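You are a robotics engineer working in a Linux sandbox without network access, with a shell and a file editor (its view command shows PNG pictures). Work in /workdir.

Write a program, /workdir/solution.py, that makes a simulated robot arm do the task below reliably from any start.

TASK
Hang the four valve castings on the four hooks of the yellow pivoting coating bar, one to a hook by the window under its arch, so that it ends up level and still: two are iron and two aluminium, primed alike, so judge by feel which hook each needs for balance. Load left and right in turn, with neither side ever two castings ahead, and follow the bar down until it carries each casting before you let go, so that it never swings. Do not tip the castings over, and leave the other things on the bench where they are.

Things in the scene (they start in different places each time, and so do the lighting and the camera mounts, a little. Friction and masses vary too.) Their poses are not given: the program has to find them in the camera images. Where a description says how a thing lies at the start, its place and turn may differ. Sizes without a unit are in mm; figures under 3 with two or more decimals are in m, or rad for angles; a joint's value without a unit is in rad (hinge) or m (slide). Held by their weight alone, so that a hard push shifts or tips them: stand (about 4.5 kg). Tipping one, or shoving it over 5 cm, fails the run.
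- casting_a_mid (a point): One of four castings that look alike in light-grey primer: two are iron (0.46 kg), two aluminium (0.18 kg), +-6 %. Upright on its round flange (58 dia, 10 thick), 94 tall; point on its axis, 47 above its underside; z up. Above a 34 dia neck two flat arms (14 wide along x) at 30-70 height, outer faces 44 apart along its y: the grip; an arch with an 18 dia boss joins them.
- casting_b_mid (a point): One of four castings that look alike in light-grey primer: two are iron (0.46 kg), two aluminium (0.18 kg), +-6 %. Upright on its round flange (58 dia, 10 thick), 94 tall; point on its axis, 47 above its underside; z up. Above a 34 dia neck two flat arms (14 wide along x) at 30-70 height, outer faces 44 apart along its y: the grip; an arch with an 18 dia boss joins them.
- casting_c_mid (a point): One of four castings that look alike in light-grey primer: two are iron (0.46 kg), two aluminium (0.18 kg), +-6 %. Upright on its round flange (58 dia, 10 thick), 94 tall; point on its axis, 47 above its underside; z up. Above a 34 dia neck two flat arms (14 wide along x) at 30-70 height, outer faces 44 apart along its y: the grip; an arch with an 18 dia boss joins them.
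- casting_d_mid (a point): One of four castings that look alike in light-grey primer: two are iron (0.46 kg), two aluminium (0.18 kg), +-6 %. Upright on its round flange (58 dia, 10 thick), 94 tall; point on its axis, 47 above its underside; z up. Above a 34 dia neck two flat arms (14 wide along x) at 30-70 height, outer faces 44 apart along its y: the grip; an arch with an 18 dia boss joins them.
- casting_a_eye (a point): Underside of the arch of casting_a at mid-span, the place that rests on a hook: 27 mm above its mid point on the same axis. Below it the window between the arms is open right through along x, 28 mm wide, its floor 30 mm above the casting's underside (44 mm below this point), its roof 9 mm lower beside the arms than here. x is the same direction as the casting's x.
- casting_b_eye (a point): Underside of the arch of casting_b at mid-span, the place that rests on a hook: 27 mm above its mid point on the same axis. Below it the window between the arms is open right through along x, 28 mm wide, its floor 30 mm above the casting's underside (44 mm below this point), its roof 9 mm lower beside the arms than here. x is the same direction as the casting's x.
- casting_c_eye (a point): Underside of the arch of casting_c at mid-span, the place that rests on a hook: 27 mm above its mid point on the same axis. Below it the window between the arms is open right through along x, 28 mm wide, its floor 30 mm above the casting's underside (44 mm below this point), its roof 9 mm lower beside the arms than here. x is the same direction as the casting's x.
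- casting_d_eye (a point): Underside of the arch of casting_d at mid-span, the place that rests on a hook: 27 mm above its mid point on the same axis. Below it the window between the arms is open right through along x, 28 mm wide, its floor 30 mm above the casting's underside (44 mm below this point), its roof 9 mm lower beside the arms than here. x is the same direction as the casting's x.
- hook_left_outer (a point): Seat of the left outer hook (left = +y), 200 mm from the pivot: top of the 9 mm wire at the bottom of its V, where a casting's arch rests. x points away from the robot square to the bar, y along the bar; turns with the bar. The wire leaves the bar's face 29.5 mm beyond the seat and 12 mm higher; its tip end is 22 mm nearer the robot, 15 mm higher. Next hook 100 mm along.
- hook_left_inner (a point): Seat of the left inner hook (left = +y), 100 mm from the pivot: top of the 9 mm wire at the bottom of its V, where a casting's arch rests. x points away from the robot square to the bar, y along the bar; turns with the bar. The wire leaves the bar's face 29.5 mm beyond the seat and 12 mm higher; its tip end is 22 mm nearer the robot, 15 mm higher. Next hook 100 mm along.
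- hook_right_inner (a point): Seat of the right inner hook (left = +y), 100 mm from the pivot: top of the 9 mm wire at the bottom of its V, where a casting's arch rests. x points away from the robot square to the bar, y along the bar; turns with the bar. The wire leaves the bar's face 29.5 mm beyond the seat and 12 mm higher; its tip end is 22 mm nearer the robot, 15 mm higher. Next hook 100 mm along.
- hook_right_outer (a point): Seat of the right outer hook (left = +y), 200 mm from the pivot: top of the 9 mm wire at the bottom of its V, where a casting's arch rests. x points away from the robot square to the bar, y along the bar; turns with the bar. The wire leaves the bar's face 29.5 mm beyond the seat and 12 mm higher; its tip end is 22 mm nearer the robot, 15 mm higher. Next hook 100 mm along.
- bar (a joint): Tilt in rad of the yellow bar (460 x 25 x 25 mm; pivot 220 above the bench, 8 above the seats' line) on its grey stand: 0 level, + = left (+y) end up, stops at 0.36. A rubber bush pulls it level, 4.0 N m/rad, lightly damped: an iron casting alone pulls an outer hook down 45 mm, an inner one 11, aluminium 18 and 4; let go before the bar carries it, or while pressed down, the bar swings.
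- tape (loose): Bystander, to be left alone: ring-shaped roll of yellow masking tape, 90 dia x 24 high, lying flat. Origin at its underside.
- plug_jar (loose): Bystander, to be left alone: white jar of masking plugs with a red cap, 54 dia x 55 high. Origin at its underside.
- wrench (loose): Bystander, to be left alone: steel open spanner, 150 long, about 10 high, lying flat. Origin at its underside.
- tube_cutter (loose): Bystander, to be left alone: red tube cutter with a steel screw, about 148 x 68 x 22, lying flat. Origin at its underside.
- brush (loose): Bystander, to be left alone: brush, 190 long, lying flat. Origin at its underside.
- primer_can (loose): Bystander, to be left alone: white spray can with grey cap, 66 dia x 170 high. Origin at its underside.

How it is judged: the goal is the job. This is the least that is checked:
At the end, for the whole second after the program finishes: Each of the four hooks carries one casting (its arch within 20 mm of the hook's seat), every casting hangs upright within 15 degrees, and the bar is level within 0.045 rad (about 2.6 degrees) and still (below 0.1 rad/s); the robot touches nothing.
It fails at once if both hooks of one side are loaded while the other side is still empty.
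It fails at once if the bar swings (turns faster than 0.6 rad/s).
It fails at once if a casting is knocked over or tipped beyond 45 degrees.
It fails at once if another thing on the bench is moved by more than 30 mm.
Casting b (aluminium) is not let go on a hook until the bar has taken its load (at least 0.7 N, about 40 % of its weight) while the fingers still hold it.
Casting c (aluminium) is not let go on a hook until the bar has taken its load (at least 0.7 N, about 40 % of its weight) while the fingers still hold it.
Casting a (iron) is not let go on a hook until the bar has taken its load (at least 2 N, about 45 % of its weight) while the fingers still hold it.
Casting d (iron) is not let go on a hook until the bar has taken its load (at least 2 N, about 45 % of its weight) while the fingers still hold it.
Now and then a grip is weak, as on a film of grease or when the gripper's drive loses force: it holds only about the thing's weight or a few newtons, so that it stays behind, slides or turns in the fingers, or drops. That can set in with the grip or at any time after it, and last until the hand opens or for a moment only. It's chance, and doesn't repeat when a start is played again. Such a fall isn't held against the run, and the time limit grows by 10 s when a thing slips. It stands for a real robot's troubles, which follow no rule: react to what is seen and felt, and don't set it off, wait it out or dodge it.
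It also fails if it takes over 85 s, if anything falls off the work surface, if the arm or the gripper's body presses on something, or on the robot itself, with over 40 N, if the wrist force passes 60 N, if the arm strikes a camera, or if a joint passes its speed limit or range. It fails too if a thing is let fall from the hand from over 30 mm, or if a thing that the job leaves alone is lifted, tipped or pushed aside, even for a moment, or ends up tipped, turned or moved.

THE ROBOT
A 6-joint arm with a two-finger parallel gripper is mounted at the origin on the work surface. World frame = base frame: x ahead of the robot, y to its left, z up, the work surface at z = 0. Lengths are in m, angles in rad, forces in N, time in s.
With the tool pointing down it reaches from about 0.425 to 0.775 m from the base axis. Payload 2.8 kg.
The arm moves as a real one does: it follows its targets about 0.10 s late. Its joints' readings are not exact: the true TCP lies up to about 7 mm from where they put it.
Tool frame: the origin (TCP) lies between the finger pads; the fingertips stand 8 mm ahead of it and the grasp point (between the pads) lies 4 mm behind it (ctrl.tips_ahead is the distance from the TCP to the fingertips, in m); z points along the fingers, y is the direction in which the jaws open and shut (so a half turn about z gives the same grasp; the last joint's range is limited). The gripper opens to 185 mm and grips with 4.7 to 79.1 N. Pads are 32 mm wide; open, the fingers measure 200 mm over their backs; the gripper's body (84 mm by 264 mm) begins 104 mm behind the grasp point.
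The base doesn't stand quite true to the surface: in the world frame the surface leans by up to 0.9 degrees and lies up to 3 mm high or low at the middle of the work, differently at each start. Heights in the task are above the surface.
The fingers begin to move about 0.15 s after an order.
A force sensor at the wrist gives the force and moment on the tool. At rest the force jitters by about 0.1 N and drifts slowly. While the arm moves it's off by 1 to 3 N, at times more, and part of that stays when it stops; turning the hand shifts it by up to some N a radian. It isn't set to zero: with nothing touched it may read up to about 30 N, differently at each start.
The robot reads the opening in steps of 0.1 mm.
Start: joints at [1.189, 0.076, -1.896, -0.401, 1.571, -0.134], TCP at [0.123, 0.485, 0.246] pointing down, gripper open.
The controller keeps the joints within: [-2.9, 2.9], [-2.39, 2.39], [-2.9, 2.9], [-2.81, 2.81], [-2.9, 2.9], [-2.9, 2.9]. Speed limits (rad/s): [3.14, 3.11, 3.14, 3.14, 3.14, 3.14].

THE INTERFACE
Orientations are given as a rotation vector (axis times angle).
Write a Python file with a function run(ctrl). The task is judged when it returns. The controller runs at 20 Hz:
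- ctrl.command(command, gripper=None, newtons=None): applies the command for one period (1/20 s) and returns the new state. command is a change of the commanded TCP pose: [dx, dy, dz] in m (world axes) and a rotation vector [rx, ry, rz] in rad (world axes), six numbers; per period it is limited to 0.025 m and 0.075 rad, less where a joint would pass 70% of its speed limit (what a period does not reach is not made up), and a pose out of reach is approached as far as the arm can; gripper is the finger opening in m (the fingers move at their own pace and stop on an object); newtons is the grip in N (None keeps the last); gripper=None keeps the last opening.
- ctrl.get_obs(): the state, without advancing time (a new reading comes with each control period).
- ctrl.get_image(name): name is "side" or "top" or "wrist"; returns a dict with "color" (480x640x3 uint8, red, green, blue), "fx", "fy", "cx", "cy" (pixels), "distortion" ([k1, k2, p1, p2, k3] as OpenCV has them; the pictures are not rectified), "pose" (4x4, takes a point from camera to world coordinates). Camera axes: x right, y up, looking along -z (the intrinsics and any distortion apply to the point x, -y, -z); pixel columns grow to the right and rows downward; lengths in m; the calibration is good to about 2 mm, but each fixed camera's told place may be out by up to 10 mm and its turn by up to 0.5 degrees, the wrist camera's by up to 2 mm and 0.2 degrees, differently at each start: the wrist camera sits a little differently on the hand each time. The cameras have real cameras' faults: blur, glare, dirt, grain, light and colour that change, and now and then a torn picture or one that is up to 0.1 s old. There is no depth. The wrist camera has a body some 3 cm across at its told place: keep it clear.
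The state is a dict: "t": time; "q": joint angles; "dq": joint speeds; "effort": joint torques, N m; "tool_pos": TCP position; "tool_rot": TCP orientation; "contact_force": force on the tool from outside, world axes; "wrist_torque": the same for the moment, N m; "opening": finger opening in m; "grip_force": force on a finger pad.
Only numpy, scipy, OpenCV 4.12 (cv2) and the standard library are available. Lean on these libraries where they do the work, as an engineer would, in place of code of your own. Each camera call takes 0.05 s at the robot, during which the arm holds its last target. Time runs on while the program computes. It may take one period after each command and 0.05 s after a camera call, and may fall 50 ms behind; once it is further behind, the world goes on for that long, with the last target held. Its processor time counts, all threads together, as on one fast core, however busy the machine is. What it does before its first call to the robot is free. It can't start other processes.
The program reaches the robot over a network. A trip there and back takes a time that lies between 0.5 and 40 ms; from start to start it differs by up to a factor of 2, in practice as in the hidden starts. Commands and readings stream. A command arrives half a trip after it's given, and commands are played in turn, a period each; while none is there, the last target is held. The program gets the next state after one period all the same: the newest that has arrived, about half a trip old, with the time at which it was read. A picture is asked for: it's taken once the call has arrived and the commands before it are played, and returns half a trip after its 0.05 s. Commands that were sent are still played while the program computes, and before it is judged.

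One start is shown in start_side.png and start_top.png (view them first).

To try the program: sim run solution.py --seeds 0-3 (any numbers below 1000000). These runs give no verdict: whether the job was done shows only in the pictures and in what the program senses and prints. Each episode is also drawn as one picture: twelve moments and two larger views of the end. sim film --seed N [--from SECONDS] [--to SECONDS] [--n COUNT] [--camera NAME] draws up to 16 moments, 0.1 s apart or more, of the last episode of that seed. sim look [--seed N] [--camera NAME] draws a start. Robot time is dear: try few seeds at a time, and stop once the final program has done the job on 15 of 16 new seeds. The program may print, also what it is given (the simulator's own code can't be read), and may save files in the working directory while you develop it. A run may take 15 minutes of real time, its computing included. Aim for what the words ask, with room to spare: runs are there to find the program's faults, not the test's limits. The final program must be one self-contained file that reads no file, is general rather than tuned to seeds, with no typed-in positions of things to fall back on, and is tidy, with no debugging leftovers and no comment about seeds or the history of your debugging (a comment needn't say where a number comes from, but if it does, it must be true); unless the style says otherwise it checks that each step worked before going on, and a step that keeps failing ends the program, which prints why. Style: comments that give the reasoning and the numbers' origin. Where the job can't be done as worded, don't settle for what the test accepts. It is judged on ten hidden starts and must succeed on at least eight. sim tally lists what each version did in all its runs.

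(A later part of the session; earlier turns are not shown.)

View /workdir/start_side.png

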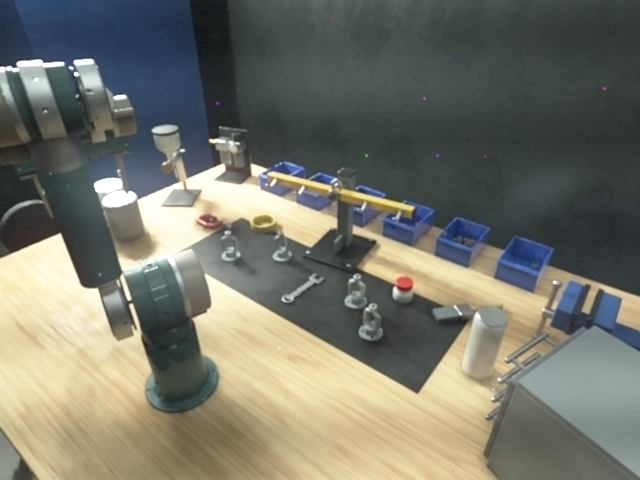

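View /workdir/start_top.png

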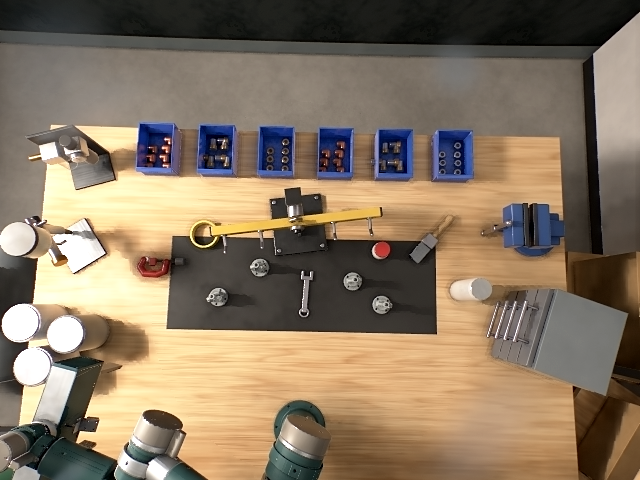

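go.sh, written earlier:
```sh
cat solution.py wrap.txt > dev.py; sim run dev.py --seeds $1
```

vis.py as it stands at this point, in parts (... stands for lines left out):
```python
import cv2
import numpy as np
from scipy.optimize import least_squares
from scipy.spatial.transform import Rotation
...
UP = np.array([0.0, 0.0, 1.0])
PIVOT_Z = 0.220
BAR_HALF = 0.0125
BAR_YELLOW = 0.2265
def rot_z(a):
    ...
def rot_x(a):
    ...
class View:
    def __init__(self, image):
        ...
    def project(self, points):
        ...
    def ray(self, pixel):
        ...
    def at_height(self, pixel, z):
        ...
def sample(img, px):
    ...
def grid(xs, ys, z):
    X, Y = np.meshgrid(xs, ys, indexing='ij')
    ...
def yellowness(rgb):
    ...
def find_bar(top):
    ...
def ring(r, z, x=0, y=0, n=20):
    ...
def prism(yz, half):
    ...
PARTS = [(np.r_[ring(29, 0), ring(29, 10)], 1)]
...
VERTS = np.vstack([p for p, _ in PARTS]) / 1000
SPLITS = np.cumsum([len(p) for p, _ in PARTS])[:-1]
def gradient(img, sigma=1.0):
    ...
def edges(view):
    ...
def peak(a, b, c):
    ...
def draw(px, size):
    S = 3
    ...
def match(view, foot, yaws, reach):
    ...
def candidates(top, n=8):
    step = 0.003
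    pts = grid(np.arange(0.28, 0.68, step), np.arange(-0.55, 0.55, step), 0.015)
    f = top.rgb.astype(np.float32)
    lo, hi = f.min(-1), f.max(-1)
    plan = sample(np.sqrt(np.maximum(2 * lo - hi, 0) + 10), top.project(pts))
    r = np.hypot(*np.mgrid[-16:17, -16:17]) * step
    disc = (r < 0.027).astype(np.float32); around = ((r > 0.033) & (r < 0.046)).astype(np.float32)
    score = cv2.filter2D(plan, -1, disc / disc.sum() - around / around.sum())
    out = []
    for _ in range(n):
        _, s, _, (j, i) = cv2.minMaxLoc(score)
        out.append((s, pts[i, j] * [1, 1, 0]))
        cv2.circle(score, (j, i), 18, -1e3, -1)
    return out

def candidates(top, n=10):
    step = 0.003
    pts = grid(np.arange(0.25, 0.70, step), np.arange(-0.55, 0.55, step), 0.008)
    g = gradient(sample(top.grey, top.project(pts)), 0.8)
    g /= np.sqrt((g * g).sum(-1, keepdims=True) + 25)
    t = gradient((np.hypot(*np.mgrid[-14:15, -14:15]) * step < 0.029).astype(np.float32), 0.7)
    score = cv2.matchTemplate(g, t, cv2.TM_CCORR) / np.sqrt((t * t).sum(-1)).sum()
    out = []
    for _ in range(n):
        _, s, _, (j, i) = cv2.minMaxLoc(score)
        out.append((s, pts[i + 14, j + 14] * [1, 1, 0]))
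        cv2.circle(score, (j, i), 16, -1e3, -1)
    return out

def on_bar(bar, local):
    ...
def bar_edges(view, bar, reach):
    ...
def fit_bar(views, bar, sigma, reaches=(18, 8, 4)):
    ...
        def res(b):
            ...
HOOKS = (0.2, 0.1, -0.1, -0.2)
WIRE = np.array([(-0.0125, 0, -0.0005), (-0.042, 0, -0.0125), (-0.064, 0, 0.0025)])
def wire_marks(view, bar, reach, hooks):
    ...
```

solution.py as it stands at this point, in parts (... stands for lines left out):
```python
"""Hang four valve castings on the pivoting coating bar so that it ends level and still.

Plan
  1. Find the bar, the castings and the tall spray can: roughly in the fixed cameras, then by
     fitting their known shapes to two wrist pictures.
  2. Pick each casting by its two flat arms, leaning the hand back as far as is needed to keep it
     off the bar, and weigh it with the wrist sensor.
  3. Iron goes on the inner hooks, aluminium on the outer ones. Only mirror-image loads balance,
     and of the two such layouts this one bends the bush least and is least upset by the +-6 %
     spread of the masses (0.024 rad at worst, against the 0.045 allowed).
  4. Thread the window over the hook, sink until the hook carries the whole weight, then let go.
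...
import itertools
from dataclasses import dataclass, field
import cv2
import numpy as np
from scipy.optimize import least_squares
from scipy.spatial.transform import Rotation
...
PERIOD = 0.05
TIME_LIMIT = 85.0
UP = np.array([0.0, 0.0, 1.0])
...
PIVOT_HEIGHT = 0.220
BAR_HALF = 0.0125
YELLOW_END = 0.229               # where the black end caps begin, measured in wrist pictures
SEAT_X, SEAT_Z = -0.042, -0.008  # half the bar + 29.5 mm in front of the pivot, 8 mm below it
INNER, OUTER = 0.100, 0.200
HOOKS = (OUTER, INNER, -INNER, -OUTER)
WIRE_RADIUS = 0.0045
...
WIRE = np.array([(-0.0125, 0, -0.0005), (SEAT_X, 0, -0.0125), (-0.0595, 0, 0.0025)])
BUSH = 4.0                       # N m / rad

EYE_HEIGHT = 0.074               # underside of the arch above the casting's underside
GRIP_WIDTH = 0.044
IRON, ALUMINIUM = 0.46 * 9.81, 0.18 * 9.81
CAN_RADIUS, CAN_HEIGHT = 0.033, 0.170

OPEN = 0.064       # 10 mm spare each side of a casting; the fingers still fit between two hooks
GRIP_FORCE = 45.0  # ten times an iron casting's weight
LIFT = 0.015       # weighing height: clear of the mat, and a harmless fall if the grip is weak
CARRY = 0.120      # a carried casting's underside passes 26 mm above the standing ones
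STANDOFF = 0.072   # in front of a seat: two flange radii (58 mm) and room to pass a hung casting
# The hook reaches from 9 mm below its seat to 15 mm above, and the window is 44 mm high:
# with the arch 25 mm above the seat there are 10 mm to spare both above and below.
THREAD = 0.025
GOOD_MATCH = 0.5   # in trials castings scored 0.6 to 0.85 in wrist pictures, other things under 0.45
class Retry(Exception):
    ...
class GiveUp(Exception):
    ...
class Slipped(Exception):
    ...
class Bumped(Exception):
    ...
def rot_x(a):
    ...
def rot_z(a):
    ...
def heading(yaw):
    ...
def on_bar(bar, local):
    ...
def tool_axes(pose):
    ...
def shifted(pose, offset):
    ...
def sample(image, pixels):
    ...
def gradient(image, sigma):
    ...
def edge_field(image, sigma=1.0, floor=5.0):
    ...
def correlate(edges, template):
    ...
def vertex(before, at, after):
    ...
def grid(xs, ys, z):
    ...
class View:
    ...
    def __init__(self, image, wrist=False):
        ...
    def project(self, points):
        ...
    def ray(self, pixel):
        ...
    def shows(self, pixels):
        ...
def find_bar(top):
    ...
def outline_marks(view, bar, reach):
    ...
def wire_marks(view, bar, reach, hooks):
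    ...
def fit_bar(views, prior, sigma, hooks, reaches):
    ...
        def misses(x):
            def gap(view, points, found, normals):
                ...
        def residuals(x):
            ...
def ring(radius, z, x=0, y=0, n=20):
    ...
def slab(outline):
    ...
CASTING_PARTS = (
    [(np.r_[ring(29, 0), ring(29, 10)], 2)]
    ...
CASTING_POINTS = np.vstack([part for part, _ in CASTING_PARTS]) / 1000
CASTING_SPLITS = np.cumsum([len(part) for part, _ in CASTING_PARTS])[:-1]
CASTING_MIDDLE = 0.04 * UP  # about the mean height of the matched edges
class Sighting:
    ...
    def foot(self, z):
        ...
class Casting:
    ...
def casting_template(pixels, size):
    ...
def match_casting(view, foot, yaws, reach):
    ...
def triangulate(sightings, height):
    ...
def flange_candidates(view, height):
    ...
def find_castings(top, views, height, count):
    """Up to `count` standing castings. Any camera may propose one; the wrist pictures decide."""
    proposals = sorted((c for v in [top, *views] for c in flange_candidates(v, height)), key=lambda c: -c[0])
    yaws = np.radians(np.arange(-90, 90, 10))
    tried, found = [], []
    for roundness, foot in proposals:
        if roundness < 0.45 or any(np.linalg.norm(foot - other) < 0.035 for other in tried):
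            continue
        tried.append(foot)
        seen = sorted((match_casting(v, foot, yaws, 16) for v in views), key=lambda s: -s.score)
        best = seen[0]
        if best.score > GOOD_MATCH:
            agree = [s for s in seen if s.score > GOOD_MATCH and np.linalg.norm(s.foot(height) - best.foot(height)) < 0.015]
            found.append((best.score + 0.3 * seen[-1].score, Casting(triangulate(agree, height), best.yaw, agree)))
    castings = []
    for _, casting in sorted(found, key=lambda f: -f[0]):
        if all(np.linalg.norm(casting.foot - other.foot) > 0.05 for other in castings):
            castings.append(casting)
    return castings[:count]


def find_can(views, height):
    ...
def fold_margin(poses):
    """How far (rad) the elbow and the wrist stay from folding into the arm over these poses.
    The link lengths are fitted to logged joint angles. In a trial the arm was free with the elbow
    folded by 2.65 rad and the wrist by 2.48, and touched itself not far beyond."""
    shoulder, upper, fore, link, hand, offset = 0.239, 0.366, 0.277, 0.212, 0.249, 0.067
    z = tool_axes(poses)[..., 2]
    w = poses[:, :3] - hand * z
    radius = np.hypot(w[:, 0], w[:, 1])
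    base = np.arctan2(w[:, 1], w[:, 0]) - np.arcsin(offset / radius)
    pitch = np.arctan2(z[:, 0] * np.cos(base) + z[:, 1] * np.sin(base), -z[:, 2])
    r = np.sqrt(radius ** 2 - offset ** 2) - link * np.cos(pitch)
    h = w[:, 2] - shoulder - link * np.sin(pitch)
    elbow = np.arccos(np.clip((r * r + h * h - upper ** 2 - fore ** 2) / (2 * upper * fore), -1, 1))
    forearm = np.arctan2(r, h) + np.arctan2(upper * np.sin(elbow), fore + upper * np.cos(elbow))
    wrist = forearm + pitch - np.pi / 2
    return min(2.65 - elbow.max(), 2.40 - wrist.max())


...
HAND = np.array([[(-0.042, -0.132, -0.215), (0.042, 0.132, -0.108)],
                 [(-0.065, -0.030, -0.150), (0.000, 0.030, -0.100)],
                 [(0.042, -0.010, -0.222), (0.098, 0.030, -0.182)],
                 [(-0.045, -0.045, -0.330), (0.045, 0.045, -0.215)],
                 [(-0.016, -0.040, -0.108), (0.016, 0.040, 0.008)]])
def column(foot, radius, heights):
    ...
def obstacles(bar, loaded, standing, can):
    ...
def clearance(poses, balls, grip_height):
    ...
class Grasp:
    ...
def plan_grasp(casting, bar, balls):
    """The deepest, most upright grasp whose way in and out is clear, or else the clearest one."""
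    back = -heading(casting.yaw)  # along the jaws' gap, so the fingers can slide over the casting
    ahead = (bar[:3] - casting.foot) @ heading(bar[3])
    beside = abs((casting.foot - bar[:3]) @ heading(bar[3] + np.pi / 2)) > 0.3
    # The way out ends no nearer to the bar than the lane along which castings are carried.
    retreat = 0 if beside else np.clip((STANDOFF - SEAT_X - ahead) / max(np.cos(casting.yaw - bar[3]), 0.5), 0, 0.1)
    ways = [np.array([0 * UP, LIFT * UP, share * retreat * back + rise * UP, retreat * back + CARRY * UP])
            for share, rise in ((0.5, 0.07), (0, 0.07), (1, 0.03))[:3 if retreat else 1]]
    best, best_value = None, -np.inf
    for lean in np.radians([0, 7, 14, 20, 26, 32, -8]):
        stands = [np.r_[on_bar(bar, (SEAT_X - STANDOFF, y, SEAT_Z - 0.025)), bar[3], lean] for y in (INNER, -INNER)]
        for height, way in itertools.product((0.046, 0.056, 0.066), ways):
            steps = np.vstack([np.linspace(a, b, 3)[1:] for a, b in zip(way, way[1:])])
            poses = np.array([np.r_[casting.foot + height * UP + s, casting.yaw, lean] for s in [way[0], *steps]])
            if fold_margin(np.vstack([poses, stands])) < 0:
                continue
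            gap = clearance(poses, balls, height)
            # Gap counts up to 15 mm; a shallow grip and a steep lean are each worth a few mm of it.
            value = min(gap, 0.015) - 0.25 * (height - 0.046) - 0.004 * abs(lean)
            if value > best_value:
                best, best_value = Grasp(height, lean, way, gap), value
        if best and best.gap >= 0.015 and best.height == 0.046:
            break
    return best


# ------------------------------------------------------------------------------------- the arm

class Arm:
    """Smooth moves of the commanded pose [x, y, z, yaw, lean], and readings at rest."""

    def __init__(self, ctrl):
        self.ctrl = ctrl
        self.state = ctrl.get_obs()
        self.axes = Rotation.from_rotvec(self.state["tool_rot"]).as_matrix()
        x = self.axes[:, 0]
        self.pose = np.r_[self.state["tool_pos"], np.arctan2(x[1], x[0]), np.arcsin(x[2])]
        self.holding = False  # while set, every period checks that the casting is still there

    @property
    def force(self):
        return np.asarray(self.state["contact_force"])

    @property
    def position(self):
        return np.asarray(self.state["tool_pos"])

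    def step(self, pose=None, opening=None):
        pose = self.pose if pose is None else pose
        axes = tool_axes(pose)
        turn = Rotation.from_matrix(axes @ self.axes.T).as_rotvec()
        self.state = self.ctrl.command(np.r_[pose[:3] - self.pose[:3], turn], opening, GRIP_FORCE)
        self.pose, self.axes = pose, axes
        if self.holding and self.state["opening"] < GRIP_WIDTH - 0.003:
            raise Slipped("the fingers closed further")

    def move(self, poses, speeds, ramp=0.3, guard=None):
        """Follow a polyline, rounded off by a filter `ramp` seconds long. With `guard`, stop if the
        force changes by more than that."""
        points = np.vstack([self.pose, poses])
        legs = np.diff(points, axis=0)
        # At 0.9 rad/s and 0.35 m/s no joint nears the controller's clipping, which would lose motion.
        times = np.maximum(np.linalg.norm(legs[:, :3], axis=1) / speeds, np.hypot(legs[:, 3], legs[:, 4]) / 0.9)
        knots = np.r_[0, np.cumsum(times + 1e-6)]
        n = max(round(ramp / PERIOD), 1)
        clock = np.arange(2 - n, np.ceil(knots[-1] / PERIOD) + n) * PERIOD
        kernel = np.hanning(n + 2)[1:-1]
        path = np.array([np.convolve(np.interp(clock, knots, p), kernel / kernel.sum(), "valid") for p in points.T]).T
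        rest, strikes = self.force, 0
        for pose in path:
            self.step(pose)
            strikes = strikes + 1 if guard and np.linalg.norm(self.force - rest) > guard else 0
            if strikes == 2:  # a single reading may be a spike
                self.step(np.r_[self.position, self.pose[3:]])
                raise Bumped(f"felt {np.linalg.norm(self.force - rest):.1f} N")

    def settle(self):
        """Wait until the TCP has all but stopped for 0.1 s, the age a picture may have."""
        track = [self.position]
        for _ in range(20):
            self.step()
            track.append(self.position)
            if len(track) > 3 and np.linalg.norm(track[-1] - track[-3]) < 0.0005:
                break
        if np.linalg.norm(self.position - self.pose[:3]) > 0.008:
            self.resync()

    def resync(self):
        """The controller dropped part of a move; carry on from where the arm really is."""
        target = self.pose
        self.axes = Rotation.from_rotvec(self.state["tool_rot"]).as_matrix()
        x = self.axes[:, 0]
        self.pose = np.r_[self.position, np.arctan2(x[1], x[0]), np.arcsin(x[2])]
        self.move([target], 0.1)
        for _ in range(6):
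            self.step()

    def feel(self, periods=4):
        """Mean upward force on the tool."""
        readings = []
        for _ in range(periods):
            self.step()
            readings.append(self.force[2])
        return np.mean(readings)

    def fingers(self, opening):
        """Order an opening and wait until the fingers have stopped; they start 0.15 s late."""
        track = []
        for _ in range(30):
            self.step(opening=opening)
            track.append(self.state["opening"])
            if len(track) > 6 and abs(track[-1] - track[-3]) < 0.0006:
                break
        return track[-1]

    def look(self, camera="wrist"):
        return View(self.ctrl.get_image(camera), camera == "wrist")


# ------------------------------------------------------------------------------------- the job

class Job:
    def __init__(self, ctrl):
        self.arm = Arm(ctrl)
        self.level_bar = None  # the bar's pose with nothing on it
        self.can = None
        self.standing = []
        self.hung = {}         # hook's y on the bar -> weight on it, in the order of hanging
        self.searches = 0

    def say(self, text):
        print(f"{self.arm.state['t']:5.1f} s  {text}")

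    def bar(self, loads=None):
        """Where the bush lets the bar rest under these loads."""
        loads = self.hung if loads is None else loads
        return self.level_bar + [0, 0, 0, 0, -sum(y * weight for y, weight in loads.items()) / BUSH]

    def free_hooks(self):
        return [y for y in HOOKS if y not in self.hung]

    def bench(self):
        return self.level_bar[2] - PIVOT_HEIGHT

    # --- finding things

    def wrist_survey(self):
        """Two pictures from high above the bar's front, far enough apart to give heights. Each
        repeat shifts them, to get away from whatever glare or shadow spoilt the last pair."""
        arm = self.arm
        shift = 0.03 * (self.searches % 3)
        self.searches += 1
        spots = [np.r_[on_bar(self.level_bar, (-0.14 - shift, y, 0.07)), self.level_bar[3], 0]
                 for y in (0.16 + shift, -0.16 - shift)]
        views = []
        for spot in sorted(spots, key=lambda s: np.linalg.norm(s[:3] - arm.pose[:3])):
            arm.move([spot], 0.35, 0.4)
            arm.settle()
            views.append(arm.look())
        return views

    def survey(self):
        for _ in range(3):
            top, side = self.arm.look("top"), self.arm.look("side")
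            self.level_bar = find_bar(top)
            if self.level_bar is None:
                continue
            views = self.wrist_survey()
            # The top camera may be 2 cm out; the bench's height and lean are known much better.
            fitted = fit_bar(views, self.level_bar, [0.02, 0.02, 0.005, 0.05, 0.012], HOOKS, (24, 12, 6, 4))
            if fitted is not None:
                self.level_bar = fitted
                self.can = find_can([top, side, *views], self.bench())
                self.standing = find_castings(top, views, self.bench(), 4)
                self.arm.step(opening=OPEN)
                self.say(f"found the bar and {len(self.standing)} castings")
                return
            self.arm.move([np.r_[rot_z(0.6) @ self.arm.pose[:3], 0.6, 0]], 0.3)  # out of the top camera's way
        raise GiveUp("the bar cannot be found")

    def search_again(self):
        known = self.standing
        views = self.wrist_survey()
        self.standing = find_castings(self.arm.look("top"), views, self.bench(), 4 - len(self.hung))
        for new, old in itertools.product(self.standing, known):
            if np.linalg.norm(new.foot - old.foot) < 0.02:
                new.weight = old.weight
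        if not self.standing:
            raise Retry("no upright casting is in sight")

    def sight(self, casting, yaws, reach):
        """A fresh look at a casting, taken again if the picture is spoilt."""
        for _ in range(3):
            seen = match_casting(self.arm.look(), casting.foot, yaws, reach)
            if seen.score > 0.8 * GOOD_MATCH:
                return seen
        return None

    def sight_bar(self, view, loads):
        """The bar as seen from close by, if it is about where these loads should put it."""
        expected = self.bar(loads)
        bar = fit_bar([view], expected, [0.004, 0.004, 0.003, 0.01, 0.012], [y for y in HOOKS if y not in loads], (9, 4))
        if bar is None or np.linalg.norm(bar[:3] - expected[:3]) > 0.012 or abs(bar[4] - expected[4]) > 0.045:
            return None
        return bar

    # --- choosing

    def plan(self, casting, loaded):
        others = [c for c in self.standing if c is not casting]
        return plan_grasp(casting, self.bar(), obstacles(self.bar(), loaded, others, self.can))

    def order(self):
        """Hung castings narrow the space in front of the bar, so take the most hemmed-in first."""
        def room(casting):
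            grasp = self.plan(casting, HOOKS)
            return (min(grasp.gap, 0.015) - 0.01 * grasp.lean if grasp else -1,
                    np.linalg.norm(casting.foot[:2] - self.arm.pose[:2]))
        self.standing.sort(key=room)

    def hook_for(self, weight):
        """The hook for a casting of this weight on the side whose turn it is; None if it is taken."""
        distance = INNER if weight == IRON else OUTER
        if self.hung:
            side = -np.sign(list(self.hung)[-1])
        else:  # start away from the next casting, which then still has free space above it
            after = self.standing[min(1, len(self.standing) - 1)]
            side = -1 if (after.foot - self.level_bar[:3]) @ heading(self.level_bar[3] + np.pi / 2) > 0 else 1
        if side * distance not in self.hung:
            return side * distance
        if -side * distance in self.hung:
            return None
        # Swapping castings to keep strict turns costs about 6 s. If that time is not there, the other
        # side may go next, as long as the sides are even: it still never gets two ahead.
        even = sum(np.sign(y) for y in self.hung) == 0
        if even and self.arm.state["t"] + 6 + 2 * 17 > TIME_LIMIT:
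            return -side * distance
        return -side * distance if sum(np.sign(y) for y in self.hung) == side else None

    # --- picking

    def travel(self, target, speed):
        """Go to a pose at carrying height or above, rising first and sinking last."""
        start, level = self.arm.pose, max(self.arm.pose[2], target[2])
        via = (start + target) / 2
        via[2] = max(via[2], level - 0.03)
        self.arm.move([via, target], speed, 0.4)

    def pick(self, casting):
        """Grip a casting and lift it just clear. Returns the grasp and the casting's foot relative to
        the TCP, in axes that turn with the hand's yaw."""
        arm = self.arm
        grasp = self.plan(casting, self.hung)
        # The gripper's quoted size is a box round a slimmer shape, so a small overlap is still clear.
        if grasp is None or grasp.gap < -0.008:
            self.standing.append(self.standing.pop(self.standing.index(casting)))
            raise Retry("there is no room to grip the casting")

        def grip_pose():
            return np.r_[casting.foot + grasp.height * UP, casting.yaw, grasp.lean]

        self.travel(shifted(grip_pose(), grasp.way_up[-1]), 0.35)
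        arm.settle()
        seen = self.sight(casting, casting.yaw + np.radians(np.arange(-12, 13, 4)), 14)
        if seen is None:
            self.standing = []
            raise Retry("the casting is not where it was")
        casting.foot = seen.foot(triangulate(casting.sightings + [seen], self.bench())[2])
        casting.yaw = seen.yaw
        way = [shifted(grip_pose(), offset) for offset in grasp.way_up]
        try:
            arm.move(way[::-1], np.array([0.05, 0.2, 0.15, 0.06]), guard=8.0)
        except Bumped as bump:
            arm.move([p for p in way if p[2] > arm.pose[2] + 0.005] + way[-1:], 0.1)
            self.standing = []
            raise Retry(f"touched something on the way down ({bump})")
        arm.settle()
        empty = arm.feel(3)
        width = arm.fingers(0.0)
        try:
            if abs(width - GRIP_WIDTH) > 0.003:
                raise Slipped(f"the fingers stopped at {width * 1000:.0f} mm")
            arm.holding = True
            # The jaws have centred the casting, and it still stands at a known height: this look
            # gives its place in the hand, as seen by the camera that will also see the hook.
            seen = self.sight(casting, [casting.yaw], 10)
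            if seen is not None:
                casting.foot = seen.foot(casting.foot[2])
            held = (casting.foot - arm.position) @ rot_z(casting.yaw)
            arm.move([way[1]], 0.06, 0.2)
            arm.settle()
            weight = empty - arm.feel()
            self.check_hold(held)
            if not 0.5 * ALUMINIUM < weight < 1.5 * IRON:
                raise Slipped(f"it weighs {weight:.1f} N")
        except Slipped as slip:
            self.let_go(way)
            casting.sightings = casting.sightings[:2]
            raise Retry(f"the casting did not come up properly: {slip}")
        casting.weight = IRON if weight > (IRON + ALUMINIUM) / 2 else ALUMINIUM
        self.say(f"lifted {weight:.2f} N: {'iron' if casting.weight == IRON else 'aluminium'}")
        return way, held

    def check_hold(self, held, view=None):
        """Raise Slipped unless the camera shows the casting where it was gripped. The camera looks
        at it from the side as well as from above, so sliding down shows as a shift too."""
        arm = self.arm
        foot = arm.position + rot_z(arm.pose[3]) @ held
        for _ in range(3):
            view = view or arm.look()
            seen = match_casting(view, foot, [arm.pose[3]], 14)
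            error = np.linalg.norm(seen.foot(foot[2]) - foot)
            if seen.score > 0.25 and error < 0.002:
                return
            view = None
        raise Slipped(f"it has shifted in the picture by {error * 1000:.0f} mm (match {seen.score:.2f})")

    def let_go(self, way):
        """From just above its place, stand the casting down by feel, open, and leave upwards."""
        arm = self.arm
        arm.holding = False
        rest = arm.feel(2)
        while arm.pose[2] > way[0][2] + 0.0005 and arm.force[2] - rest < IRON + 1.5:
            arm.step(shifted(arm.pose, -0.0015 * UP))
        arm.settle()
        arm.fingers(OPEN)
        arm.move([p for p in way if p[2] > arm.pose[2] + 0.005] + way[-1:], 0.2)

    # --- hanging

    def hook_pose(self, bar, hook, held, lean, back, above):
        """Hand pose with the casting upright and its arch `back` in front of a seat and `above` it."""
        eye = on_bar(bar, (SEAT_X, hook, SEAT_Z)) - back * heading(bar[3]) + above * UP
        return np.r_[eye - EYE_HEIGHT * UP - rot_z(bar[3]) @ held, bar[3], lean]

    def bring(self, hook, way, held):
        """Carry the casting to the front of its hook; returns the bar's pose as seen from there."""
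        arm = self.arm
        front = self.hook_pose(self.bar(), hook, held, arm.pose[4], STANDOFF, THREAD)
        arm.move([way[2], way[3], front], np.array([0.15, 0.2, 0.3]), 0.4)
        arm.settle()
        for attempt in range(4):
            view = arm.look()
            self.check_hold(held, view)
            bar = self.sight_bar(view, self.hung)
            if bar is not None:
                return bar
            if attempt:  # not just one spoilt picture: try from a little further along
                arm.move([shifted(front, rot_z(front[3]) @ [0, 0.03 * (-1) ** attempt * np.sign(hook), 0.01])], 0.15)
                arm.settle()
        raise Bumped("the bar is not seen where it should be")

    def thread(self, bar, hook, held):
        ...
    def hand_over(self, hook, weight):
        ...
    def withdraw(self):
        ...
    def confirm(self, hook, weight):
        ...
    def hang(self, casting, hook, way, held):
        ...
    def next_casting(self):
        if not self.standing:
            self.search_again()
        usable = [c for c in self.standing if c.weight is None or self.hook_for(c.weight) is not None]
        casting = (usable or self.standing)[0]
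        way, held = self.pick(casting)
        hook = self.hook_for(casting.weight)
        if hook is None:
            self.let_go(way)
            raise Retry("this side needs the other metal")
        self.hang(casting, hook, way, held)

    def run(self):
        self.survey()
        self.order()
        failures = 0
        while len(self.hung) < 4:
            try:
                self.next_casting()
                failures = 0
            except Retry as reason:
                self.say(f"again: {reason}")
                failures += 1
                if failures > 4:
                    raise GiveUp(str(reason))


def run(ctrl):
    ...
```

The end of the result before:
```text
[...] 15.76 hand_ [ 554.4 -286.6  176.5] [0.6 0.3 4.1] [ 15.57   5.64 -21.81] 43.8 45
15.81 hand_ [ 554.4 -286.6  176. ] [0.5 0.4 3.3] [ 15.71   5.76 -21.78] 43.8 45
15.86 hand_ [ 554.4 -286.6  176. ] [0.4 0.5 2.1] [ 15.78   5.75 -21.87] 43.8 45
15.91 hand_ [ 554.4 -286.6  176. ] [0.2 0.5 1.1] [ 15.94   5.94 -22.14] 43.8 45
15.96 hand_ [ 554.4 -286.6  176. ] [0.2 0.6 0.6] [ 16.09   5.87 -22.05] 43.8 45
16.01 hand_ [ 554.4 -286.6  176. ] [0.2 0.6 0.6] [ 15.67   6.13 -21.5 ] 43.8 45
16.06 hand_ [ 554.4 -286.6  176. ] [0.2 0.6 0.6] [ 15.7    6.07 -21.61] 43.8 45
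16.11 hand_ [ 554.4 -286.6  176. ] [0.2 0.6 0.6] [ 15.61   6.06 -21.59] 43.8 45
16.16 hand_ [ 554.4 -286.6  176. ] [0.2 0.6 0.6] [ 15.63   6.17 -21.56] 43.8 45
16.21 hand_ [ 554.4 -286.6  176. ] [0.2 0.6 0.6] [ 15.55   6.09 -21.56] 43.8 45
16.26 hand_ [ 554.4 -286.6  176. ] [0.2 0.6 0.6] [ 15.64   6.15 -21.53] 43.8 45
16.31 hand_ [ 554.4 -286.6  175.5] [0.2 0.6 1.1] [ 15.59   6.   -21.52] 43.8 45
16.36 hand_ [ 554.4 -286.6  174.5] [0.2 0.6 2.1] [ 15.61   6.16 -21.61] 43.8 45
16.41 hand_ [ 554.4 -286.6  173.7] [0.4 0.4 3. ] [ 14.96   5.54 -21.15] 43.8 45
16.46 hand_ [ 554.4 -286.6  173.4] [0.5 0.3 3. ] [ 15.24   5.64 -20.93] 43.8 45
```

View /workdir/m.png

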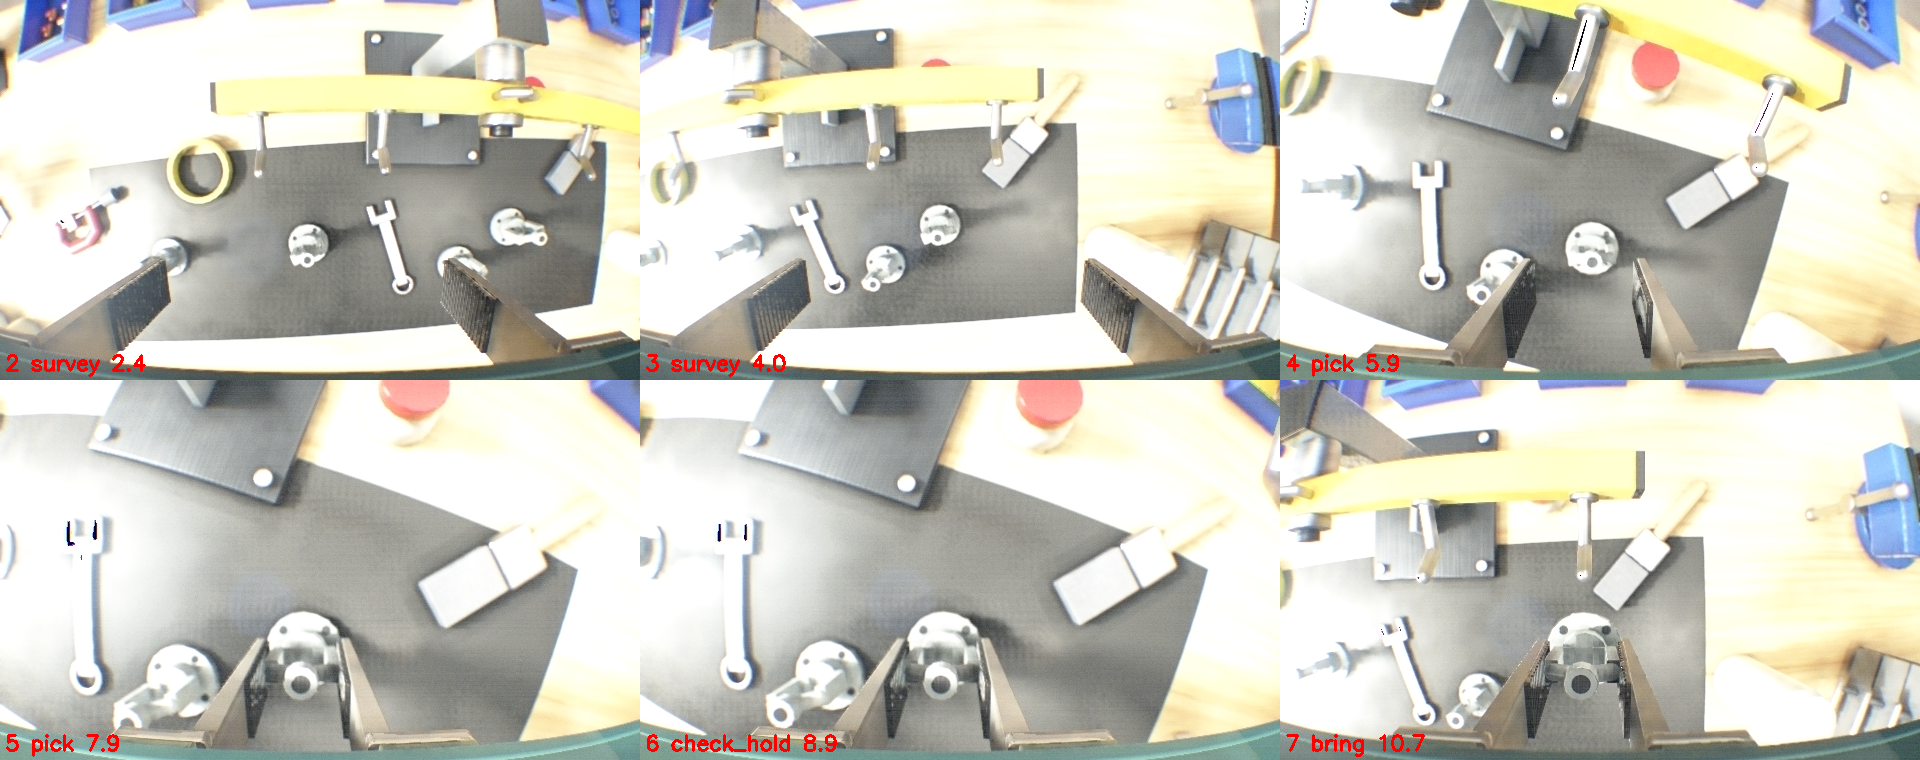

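```bash
cd /workdir; cat > ed.py <<'E'
import re
s=open('solution.py').read()
def rep(a,b):
    global s
    assert s.count(a)==1,(s.count(a),a)
    s=s.replace(a,b)
def between(a,b,new):
    global s
    i=s.index(a);j=s.index(b,i)
    s=s[:i]+new+s[j:]
def save(): open('solution.py','w').write(s)
E
cat > e1.py <<'E'
import ed
from ed import rep,between,save
rep('''    beside = abs((casting.foot - bar[:3]) @ heading(bar[3] + np.pi / 2)) > 0.3
''','')
rep('0 if beside else np.clip','np.clip')
rep("fitting their known shapes to two wrist pictures","fitting their known shapes to three wrist pictures")
rep("radius = np.hypot(w[:, 0], w[:, 1])","radius = np.maximum(np.hypot(w[:, 0], w[:, 1]), offset)")
rep("best.score + 0.3 * seen[-1].score","best.score + 0.3 * seen[1].score")
between('        """Two pictures from high','        views = []','''        """Three pictures from high above the bar's front, far enough apart to give heights. Each
        repeat shifts them, to get away from whatever glare or shadow spoilt the last set."""
        arm = self.arm
        shift = 0.06 * ((self.searches + 1) % 3 - 1)
        self.searches += 1
        spots = [np.r_[on_bar(self.level_bar, (-0.17, y + shift, 0.08)), self.level_bar[3], 0] for y in (0.22, 0, -0.22)]
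        if np.linalg.norm(spots[0][:3] - arm.pose[:3]) > np.linalg.norm(spots[-1][:3] - arm.pose[:3]):
            spots.reverse()
        arm.step(opening=0.01)  # nearly shut, the fingers hide least
''')
rep('''        for spot in sorted(spots, key=lambda s: np.linalg.norm(s[:3] - arm.pose[:3])):''','''        for spot in spots:''')
rep('''            views.append(arm.look())
''','''            views.append(arm.look())
        arm.step(opening=OPEN)
''')
rep('''                self.arm.step(opening=OPEN)
                self.say''','''                self.say''')
rep('''            raise Slipped("the fingers closed further")
''','''            raise Slipped("the fingers closed further")
        if self.holding and self.state["grip_force"] < GRIP_FORCE / 3:
            raise Slipped("the grip lost its force")
''')
between('    def feel(self','    def fingers(','''    def feel(self, periods=4):
        """Mean force on the tool. The sensor has no true zero, so only differences mean anything."""
        readings = []
        for _ in range(periods):
            self.step()
            readings.append(self.force)
        return np.mean(readings, 0)

''')
rep("empty = arm.feel(3)","empty = arm.feel(3)[2]")
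rep("weight = empty - arm.feel()","weight = empty - arm.feel()[2]")
rep('''            arm.holding = True
''','''            arm.step()
            arm.holding = True
''')
rep('''            self.let_go(way)
            casting.sightings = casting.sightings[:2]
''','''            self.stand_down(way)
''')
between('    def let_go(','    # --- hanging','''    def stand_down(self, way):
        """Take the casting back down the way it came, open once it stands, and leave upwards. It may
        hang lower in the fingers than it did, so the last 60 mm go slowly and end on contact."""
        arm = self.arm
        arm.holding = False
        near = np.array([np.interp(way[0][2] + 0.06, np.array(way)[:, 2], p) for p in np.transpose(way)])
        if arm.pose[2] > near[2]:
            arm.move([p for p in way[::-1] if near[2] < p[2] < arm.pose[2]] + [near], 0.12)
            arm.settle()
        if arm.state["opening"] > EMPTY:
            try:
                arm.move([p for p in way[::-1] if p[2] < arm.pose[2]] + way[:1], 0.025, 0.2, guard=IRON + 1.5)
            except Bumped:
                pass  # it stands
            arm.settle()
        arm.fingers(OPEN)
        arm.move([p for p in way if p[2] > arm.pose[2] + 0.005] + way[-1:], 0.15)

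''')
rep('''GRIP_FORCE = 45.0''','''EMPTY = 0.010      # shut further than this, the fingers hold nothing: the boss alone is 18 mm
GRIP_FORCE = 45.0''')
between('    def bring(','    def run(self):','''    def front_of(self, hook, held):
        return self.hook_pose(self.bar(), hook, held, self.arm.pose[4], STANDOFF, THREAD)

    def aim(self, hook, held):
        """From in front of the hook, check the grip and return the bar's pose as seen from here."""
        arm = self.arm
        front = self.front_of(hook, held)
        for attempt in range(4):
            arm.settle()
            view = arm.look()
            self.check_hold(held, view)
            bar = self.sight_bar(view, self.hung)
            if bar is not None:
                return bar
            if attempt:  # not just one spoilt picture: try from a little further along
                arm.move([shifted(front, rot_z(front[3]) @ [0, 0.03 * (-1) ** attempt, 0.01])], 0.15)
        raise Bumped("the bar is not seen where it should be")

    def thread(self, bar, hook, held):
        """Slide the window over the hook. Returns the sensor's reading with the casting hanging free."""
        arm = self.arm
        before = arm.feel(3)
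        # The arch is 14 mm wide and the V is steeper towards the tip, so it sits 2 mm behind the bend.
        over = self.hook_pose(bar, hook, held, arm.pose[4], -0.002, THREAD)
        arm.move([shifted(over, -0.042 * heading(bar[3])), over], np.array([0.09, 0.05]), guard=3.0)
        arm.settle()
        # The later reading has had less time to drift, unless the casting has slid down onto the hook.
        after = arm.feel(5)
        return after if after[2] - before[2] < 0.7 else before

    def hand_over(self, hook, weight, free):
        """Sink with the bar until it carries the whole casting, so that letting go changes nothing."""
        arm = self.arm
        stiffness = BUSH / hook ** 2
        start = arm.pose
        droop = arm.position[2] - start[2]
        slow = min(0.16 * abs(hook), 0.025)  # turns the bar at 0.16 rad/s at most
        lowest = start[2] - THREAD - weight / stiffness - 0.012
        recent = [(arm.force - free, start[2])]
        touching = recent[0][0][2] > 0.7

        def give_way(push):
            """Yield to a sideways push beyond the sensor's noise: it comes from the slopes of the V and
            the arch, and leads to the place where the casting will rest without sliding."""
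            size = np.linalg.norm(push[:2])
            return np.r_[push[:2] * max(size - 0.35, 0) / max(size, 1e-6), 0]

        speed = 0.0
        while not touching or arm.force[2] - free[2] < weight:
            sunk = start[2] - arm.pose[2]
            # Brisk while the gap is surely open; speed changes are eased, as they shake the sensor.
            speed += np.clip((0.035 if sunk < 0.009 and not touching else slow) - speed, -0.005, 0.008)
            push = np.mean([force for force, _ in recent[-3:]], 0)
            sideways = np.clip(0.0005 * give_way(push), -0.0005, 0.0005) * (sunk > 0.012)
            arm.step(shifted(arm.pose, sideways - speed * PERIOD * UP))
            recent = recent[-4:] + [(arm.force - free, arm.position[2] - droop)]
            load, height = np.mean([(force[2], z) for force, z in recent], 0)
            # The arm trails its target: count the load that the travel still to come will add.
            if (touching or sunk > 0.014) and load > 0.25 * weight and load + stiffness * (height - arm.pose[2]) > weight:
                break
            if arm.pose[2] < lowest:
                raise Bumped("the hook took no load")
        # 0.012 rad of misfit rings at about 0.2 rad/s, a third of what counts as a swing.
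        tolerance = 0.012 * BUSH / abs(hook)
        for attempt in range(6):
            arm.settle()
            push = arm.feel() - free
            if abs(push[2] - weight) < tolerance and (np.linalg.norm(push[:2]) < 0.4 + 0.3 * weight or attempt > 1):
                return push
            trim = np.clip(0.0008 * give_way(push), -0.001, 0.001) + np.clip((push[2] - weight) / stiffness, -0.006, 0.006) * UP
            arm.move([shifted(arm.pose, trim)], 0.7 * slow, 0.15)
        raise Bumped(f"the hook's load stays at {push[2]:.1f} N")

    def withdraw(self):
        arm = self.arm
        arm.holding = False
        arm.fingers(OPEN)
        arm.move([shifted(arm.pose, -STANDOFF * heading(arm.pose[3]))], 0.15)
        arm.settle()

    def confirm(self, hook, weight):
        """Book the hook as loaded if the bar leans as it then should."""
        loads = {**self.hung, hook: weight}
        for _ in range(8):
            view = self.arm.look()
            bar = self.sight_bar(view, loads)
            if bar is not None:
                self.hung = loads
                self.say(f"hung on the hook at {hook * 1000:+.0f} mm; bar at {bar[4] - self.level_bar[4]:+.3f} rad")
                return True
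        return False

    def back_off(self, hook, held):
        """Undo a hanging that went wrong, casting still in hand: up off the hook, then straight out."""
        arm = self.arm
        arm.holding = False
        front = self.front_of(hook, held)
        arm.move([np.r_[arm.pose[:2], max(front[2], arm.pose[2]), arm.pose[3:]]], 0.02)
        arm.move([np.r_[front[:2], arm.pose[2:]]], 0.05)

    def hang(self, casting, hook, way, held):
        arm = self.arm
        try:
            arm.move([way[2], way[3], self.front_of(hook, held)], np.array([0.15, 0.2, 0.3]), 0.4)
            for attempt in range(2):
                bar = self.aim(hook, held)
                try:
                    push = self.hand_over(hook, casting.weight, self.thread(bar, hook, held))
                    self.say(f"the hook carries {push[2]:.2f} N")
                    break
                except Bumped as bump:
                    self.say(f"backing off the hook: {bump}")
                    self.back_off(hook, held)
                    arm.holding = True
            else:
                raise Bumped("the casting will not go on the hook")
        except (Slipped, Bumped) as trouble:
            self.say(f"trouble: {trouble}")
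            self.rescue(casting, hook, way, held)
            return
        self.withdraw()
        self.standing.remove(casting)
        if not self.confirm(hook, casting.weight):
            self.standing = []
            raise Retry("the bar does not lean as it should")

    def rescue(self, casting, hook, way, held):
        """After a slip: leave the casting on the hook if it has landed there, else stand it down."""
        arm = self.arm
        arm.holding = False
        arm.settle()
        front = self.front_of(hook, held)
        past_front = (arm.pose[:3] - front[:3]) @ heading(front[3])
        at_hook = past_front > 0.005 and np.linalg.norm(arm.pose[:3] - front[:3]) < STANDOFF + 0.03
        if at_hook and arm.state["opening"] < EMPTY:
            self.withdraw()
            if self.confirm(hook, casting.weight):
                self.standing.remove(casting)
                return
        elif at_hook:
            self.back_off(hook, held)
        if arm.state["opening"] > EMPTY and arm.state["grip_force"] > 0.5:
            if arm.pose[2] > way[-1][2]:
                arm.move([np.r_[way[-1][:2], arm.pose[2], way[-1][3:]]], 0.2, 0.5)
            self.stand_down(way)
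        elif arm.pose[2] < way[-1][2]:
            arm.fingers(OPEN)
            arm.move([p for p in way if p[2] > arm.pose[2] + 0.005] + way[-1:], 0.15)
        self.search_again()
        raise Retry("the casting is back on the bench")

    def next_casting(self):
        if not self.standing:
            self.search_again()
        usable = [c for c in self.standing if c.weight is None or self.hook_for(c.weight) is not None]
        casting = (usable or self.standing)[0]
        way, held = self.pick(casting)
        hook = self.hook_for(casting.weight)
        if hook is None:
            self.stand_down(way)
            raise Retry("this side needs the other metal")
        self.hang(casting, hook, way, held)

''')
save()
E
python3 e1.py; sed -i 's/let_go bring/stand_down aim rescue hang back_off/' wrap.txt
python3 - <<'E'
s=open('/workdir/wrap.txt').read()
s=s.replace("            return out\n","            if name=='hand_over' and VERBOSE: print('     push',out.round(2),'moved',((self.arm.pose-p0)[:3]*1e3).round(1))\n            return out\n").replace("old=r.tag;","p0=self.arm.pose;old=r.tag;")
open('/workdir/wrap.txt','w').write(s)
E
cat > sw.py <<'E'
from solution import *
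import pickle,sys,itertools
np.set_printoptions(precision=1,suppress=True,linewidth=200)
for key in sys.argv[1:]:
  L,I=pickle.load(open(f'd/r{key}.pkl','rb'))
  for tag,g in itertools.groupby(enumerate(I),lambda i:i[1]['tag']):
    g=list(g)
    if tag!='swing':continue
    nxt=[i for i in I[g[-1][0]:] if len(i['hung'])>len(g[0][1]['hung'])]
    hung=nxt[0]['hung'] if nxt else {y:0 for y in HOOKS}
    b=g[0][1]['lb']+[0,0,0,0,-sum(y*w for y,w in hung.items())/4];free=[y for y in HOOKS if y not in hung]
    b1=fit_bar([View(g[0][1],1)],b,[.004,.004,.003,.01,.012],free,(9,4))
    b1=b if b1 is None else b1
    # tilt about the pivot from dense image motion of the bar's yellow outline
    out=[]
    for k,i in g:
        v=View(i,1);p,px,n,e=outline_marks(v,b1,6)
        f=least_squares(lambda x:np.r_[((v.project(on_bar(b1+[0,0,0,0,x[0]],p))-px)*n).sum(1)],[0.],loss='cauchy',x_scale=.01);out.append(f.x[0]*1e3)
    out=np.array(out);t=np.array([i['t'] for k,i in g])
    print(key,list(hung)[-1],'dt %.3f'%np.diff(t).mean(),out-out[0],'max rate %.2f'%(abs(np.diff(out))/np.diff(t)/1e3).max())
E
sh go.sh 0
```

```text
seed 0: stopped at 95.01 s: out of time (95.01 s, 5.22 s of it while the program computed)
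  peaks (forces smoothed over 0.04 s; joint_speed as a share of its limit): {'wrist_N': 31.52, 'joint_speed': 0.51}
  printed:
    Traceback (most recent call last):
      File "/workdir/dev.py", line 1058, in run
        try: _run(r)
             ~~~~^^^
      File "/workdir/dev.py", line 1018, in run
        job.run()
        ~~~~~~~^^
      File "/workdir/dev.py", line 1006, in run
        self.next_casting()
        ~~~~~~~~~~~~~~~~~^^
      File "/workdir/dev.py", line 998, in next_casting
        self.hang(casting, hook, way, held)
        ~~~~~~~~~^^^^^^^^^^^^^^^^^^^^^^^^^^
      File "/workdir/dev.py", line 1036, in g
        out=f(self,*a,**k)
      File "/workdir/dev.py", line 944, in hang
        push = self.hand_over(hook, casting.weight, self.thread(bar, hook, held))
      File "/workdir/dev.py", line 1036, in g
        out=f(self,*a,**k)
      File "/workdir/dev.py", line 903, in hand_over
        push = arm.feel() - free
               ~~~~~~~~^^
      File "/workdir/dev.py", line 594, in feel
        self.step()
        ~~~~~~~~~^^
      File "/workdir/dev.py", line 542, in step
        self.state = self.ctrl.command(np.r_[pose[:3] - self.pose[:3], turn], opening, GRIP_FORCE)
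                     ~~~~~~~~~~~~~~~~~^^^^^^^^^^^^^^^^^^^^^^^^^^^^^^^^^^^^^^^^^^^^^^^^^^^^^^^^^^^^
      File "/workdir/dev.py", line 1028, in command
        o=s.c.command(*a);s.log.append(dict(o,cmd=s.job.arm.pose+np.r_[a[0][:3],0,0],tag=s.tag,g=a[1]));return o
    Over: ended
    
    During handling of the above exception, another exception occurred:
    
    Traceback (most recent call last):
      File "/workdir/dev.py", line 1061, in run
        _pk.dump((r.log,r.ims),open(f'd/r{key}.pkl','wb'))
        ~~~~~~~~^^^^^^^^^^^^^^^^^^^^^^^^^^^^^^^^^^^^^^^^^^
    OSError: [Errno 27] File too large
      5.1 s  found the bar and 3 castings
          [ 0.604 -0.087  0.219 -0.046  0.01 ] can [ 0.397 -0.467 -0.001] [([393, -132, 3], 29, [0.85, 0.79, 0.66]), ([447, -219, 1], 15, [0.84, 0.78, 0.76]), ([441, 91, 3], 19, [0.82, 0.6])]
     10.6 s  lifted 1.93 N: aluminium
         held [  0.1   1.1 -46.9] lean 7 yaw 17 foot [ 447.2 -218.4    1. ]
         bar [ 1.6 -0.9  1.  -6.6  1.9]
     12.5 s  trouble: the grip lost its force
     23.3 s  again: the casting is back on the bench
     28.8 s  lifted 4.33 N: iron
         held [ -0.7   1.1 -47.3] lean 0 yaw 30 foot [ 392.6 -132.5    2.5]
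         bar [ 0.9 -1.4 -1.3 -0.2  5.1]
         push [6.6  2.91 4.14] moved [  0.2  -1.8 -30.7]
     36.9 s  the hook carries 4.14 N
         bar [ 0.7 -1.   0.1 -1.7  1.6]
     39.0 s  hung on the hook at +100 mm; bar at -0.111 rad
     43.6 s  lifted 1.81 N: aluminium
         held [  0.3   1.1 -47. ] lean 7 yaw 16 foot [ 447.4 -216.1    1. ]
         bar [ 1.7 -1.1  0.3 -6.1  4.2]
         push [-0.19  0.87  1.74] moved [  0.7  -0.2 -38.3]
     49.6 s  the hook carries 1.74 N
         bar [ 1.5 -1.3  1.  -6.5  6.7]
     51.5 s  hung on the hook at -200 mm; bar at -0.018 rad
     56.2 s  lifted 2.32 N: aluminium
         held [  0.2   0.9 -46.8] lean 0 yaw 19 foot [442.   91.2   2.6]
         bar [ 1.3 -1.3  0.2  1.7 -0.1]
         push [ 0.8  -0.16  1.71] moved [ -0.1  -0.6 -34.5]
     62.1 s  the hook carries 1.71 N
         bar None
         bar None
         bar None
         bar None
         bar None
         bar None
         bar None
         bar None
     64.2 s  again: the bar does not lean as it should
     68.9 s  again: no upright casting is in sight
     73.8 s  again: no upright casting is in sight
     85.5 s  lifted 4.58 N: iron
         held [ -0.6   0.8 -47.1] lean 0 yaw -8 foot [436.1 305.3   0.5]
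         bar None
         bar None
         bar [ 1.4  1.   0.5 12.7 -4.3]
    key 359674
seed 0 drawn, picture: /workdir/pics/film_5_0.png
1 run
```

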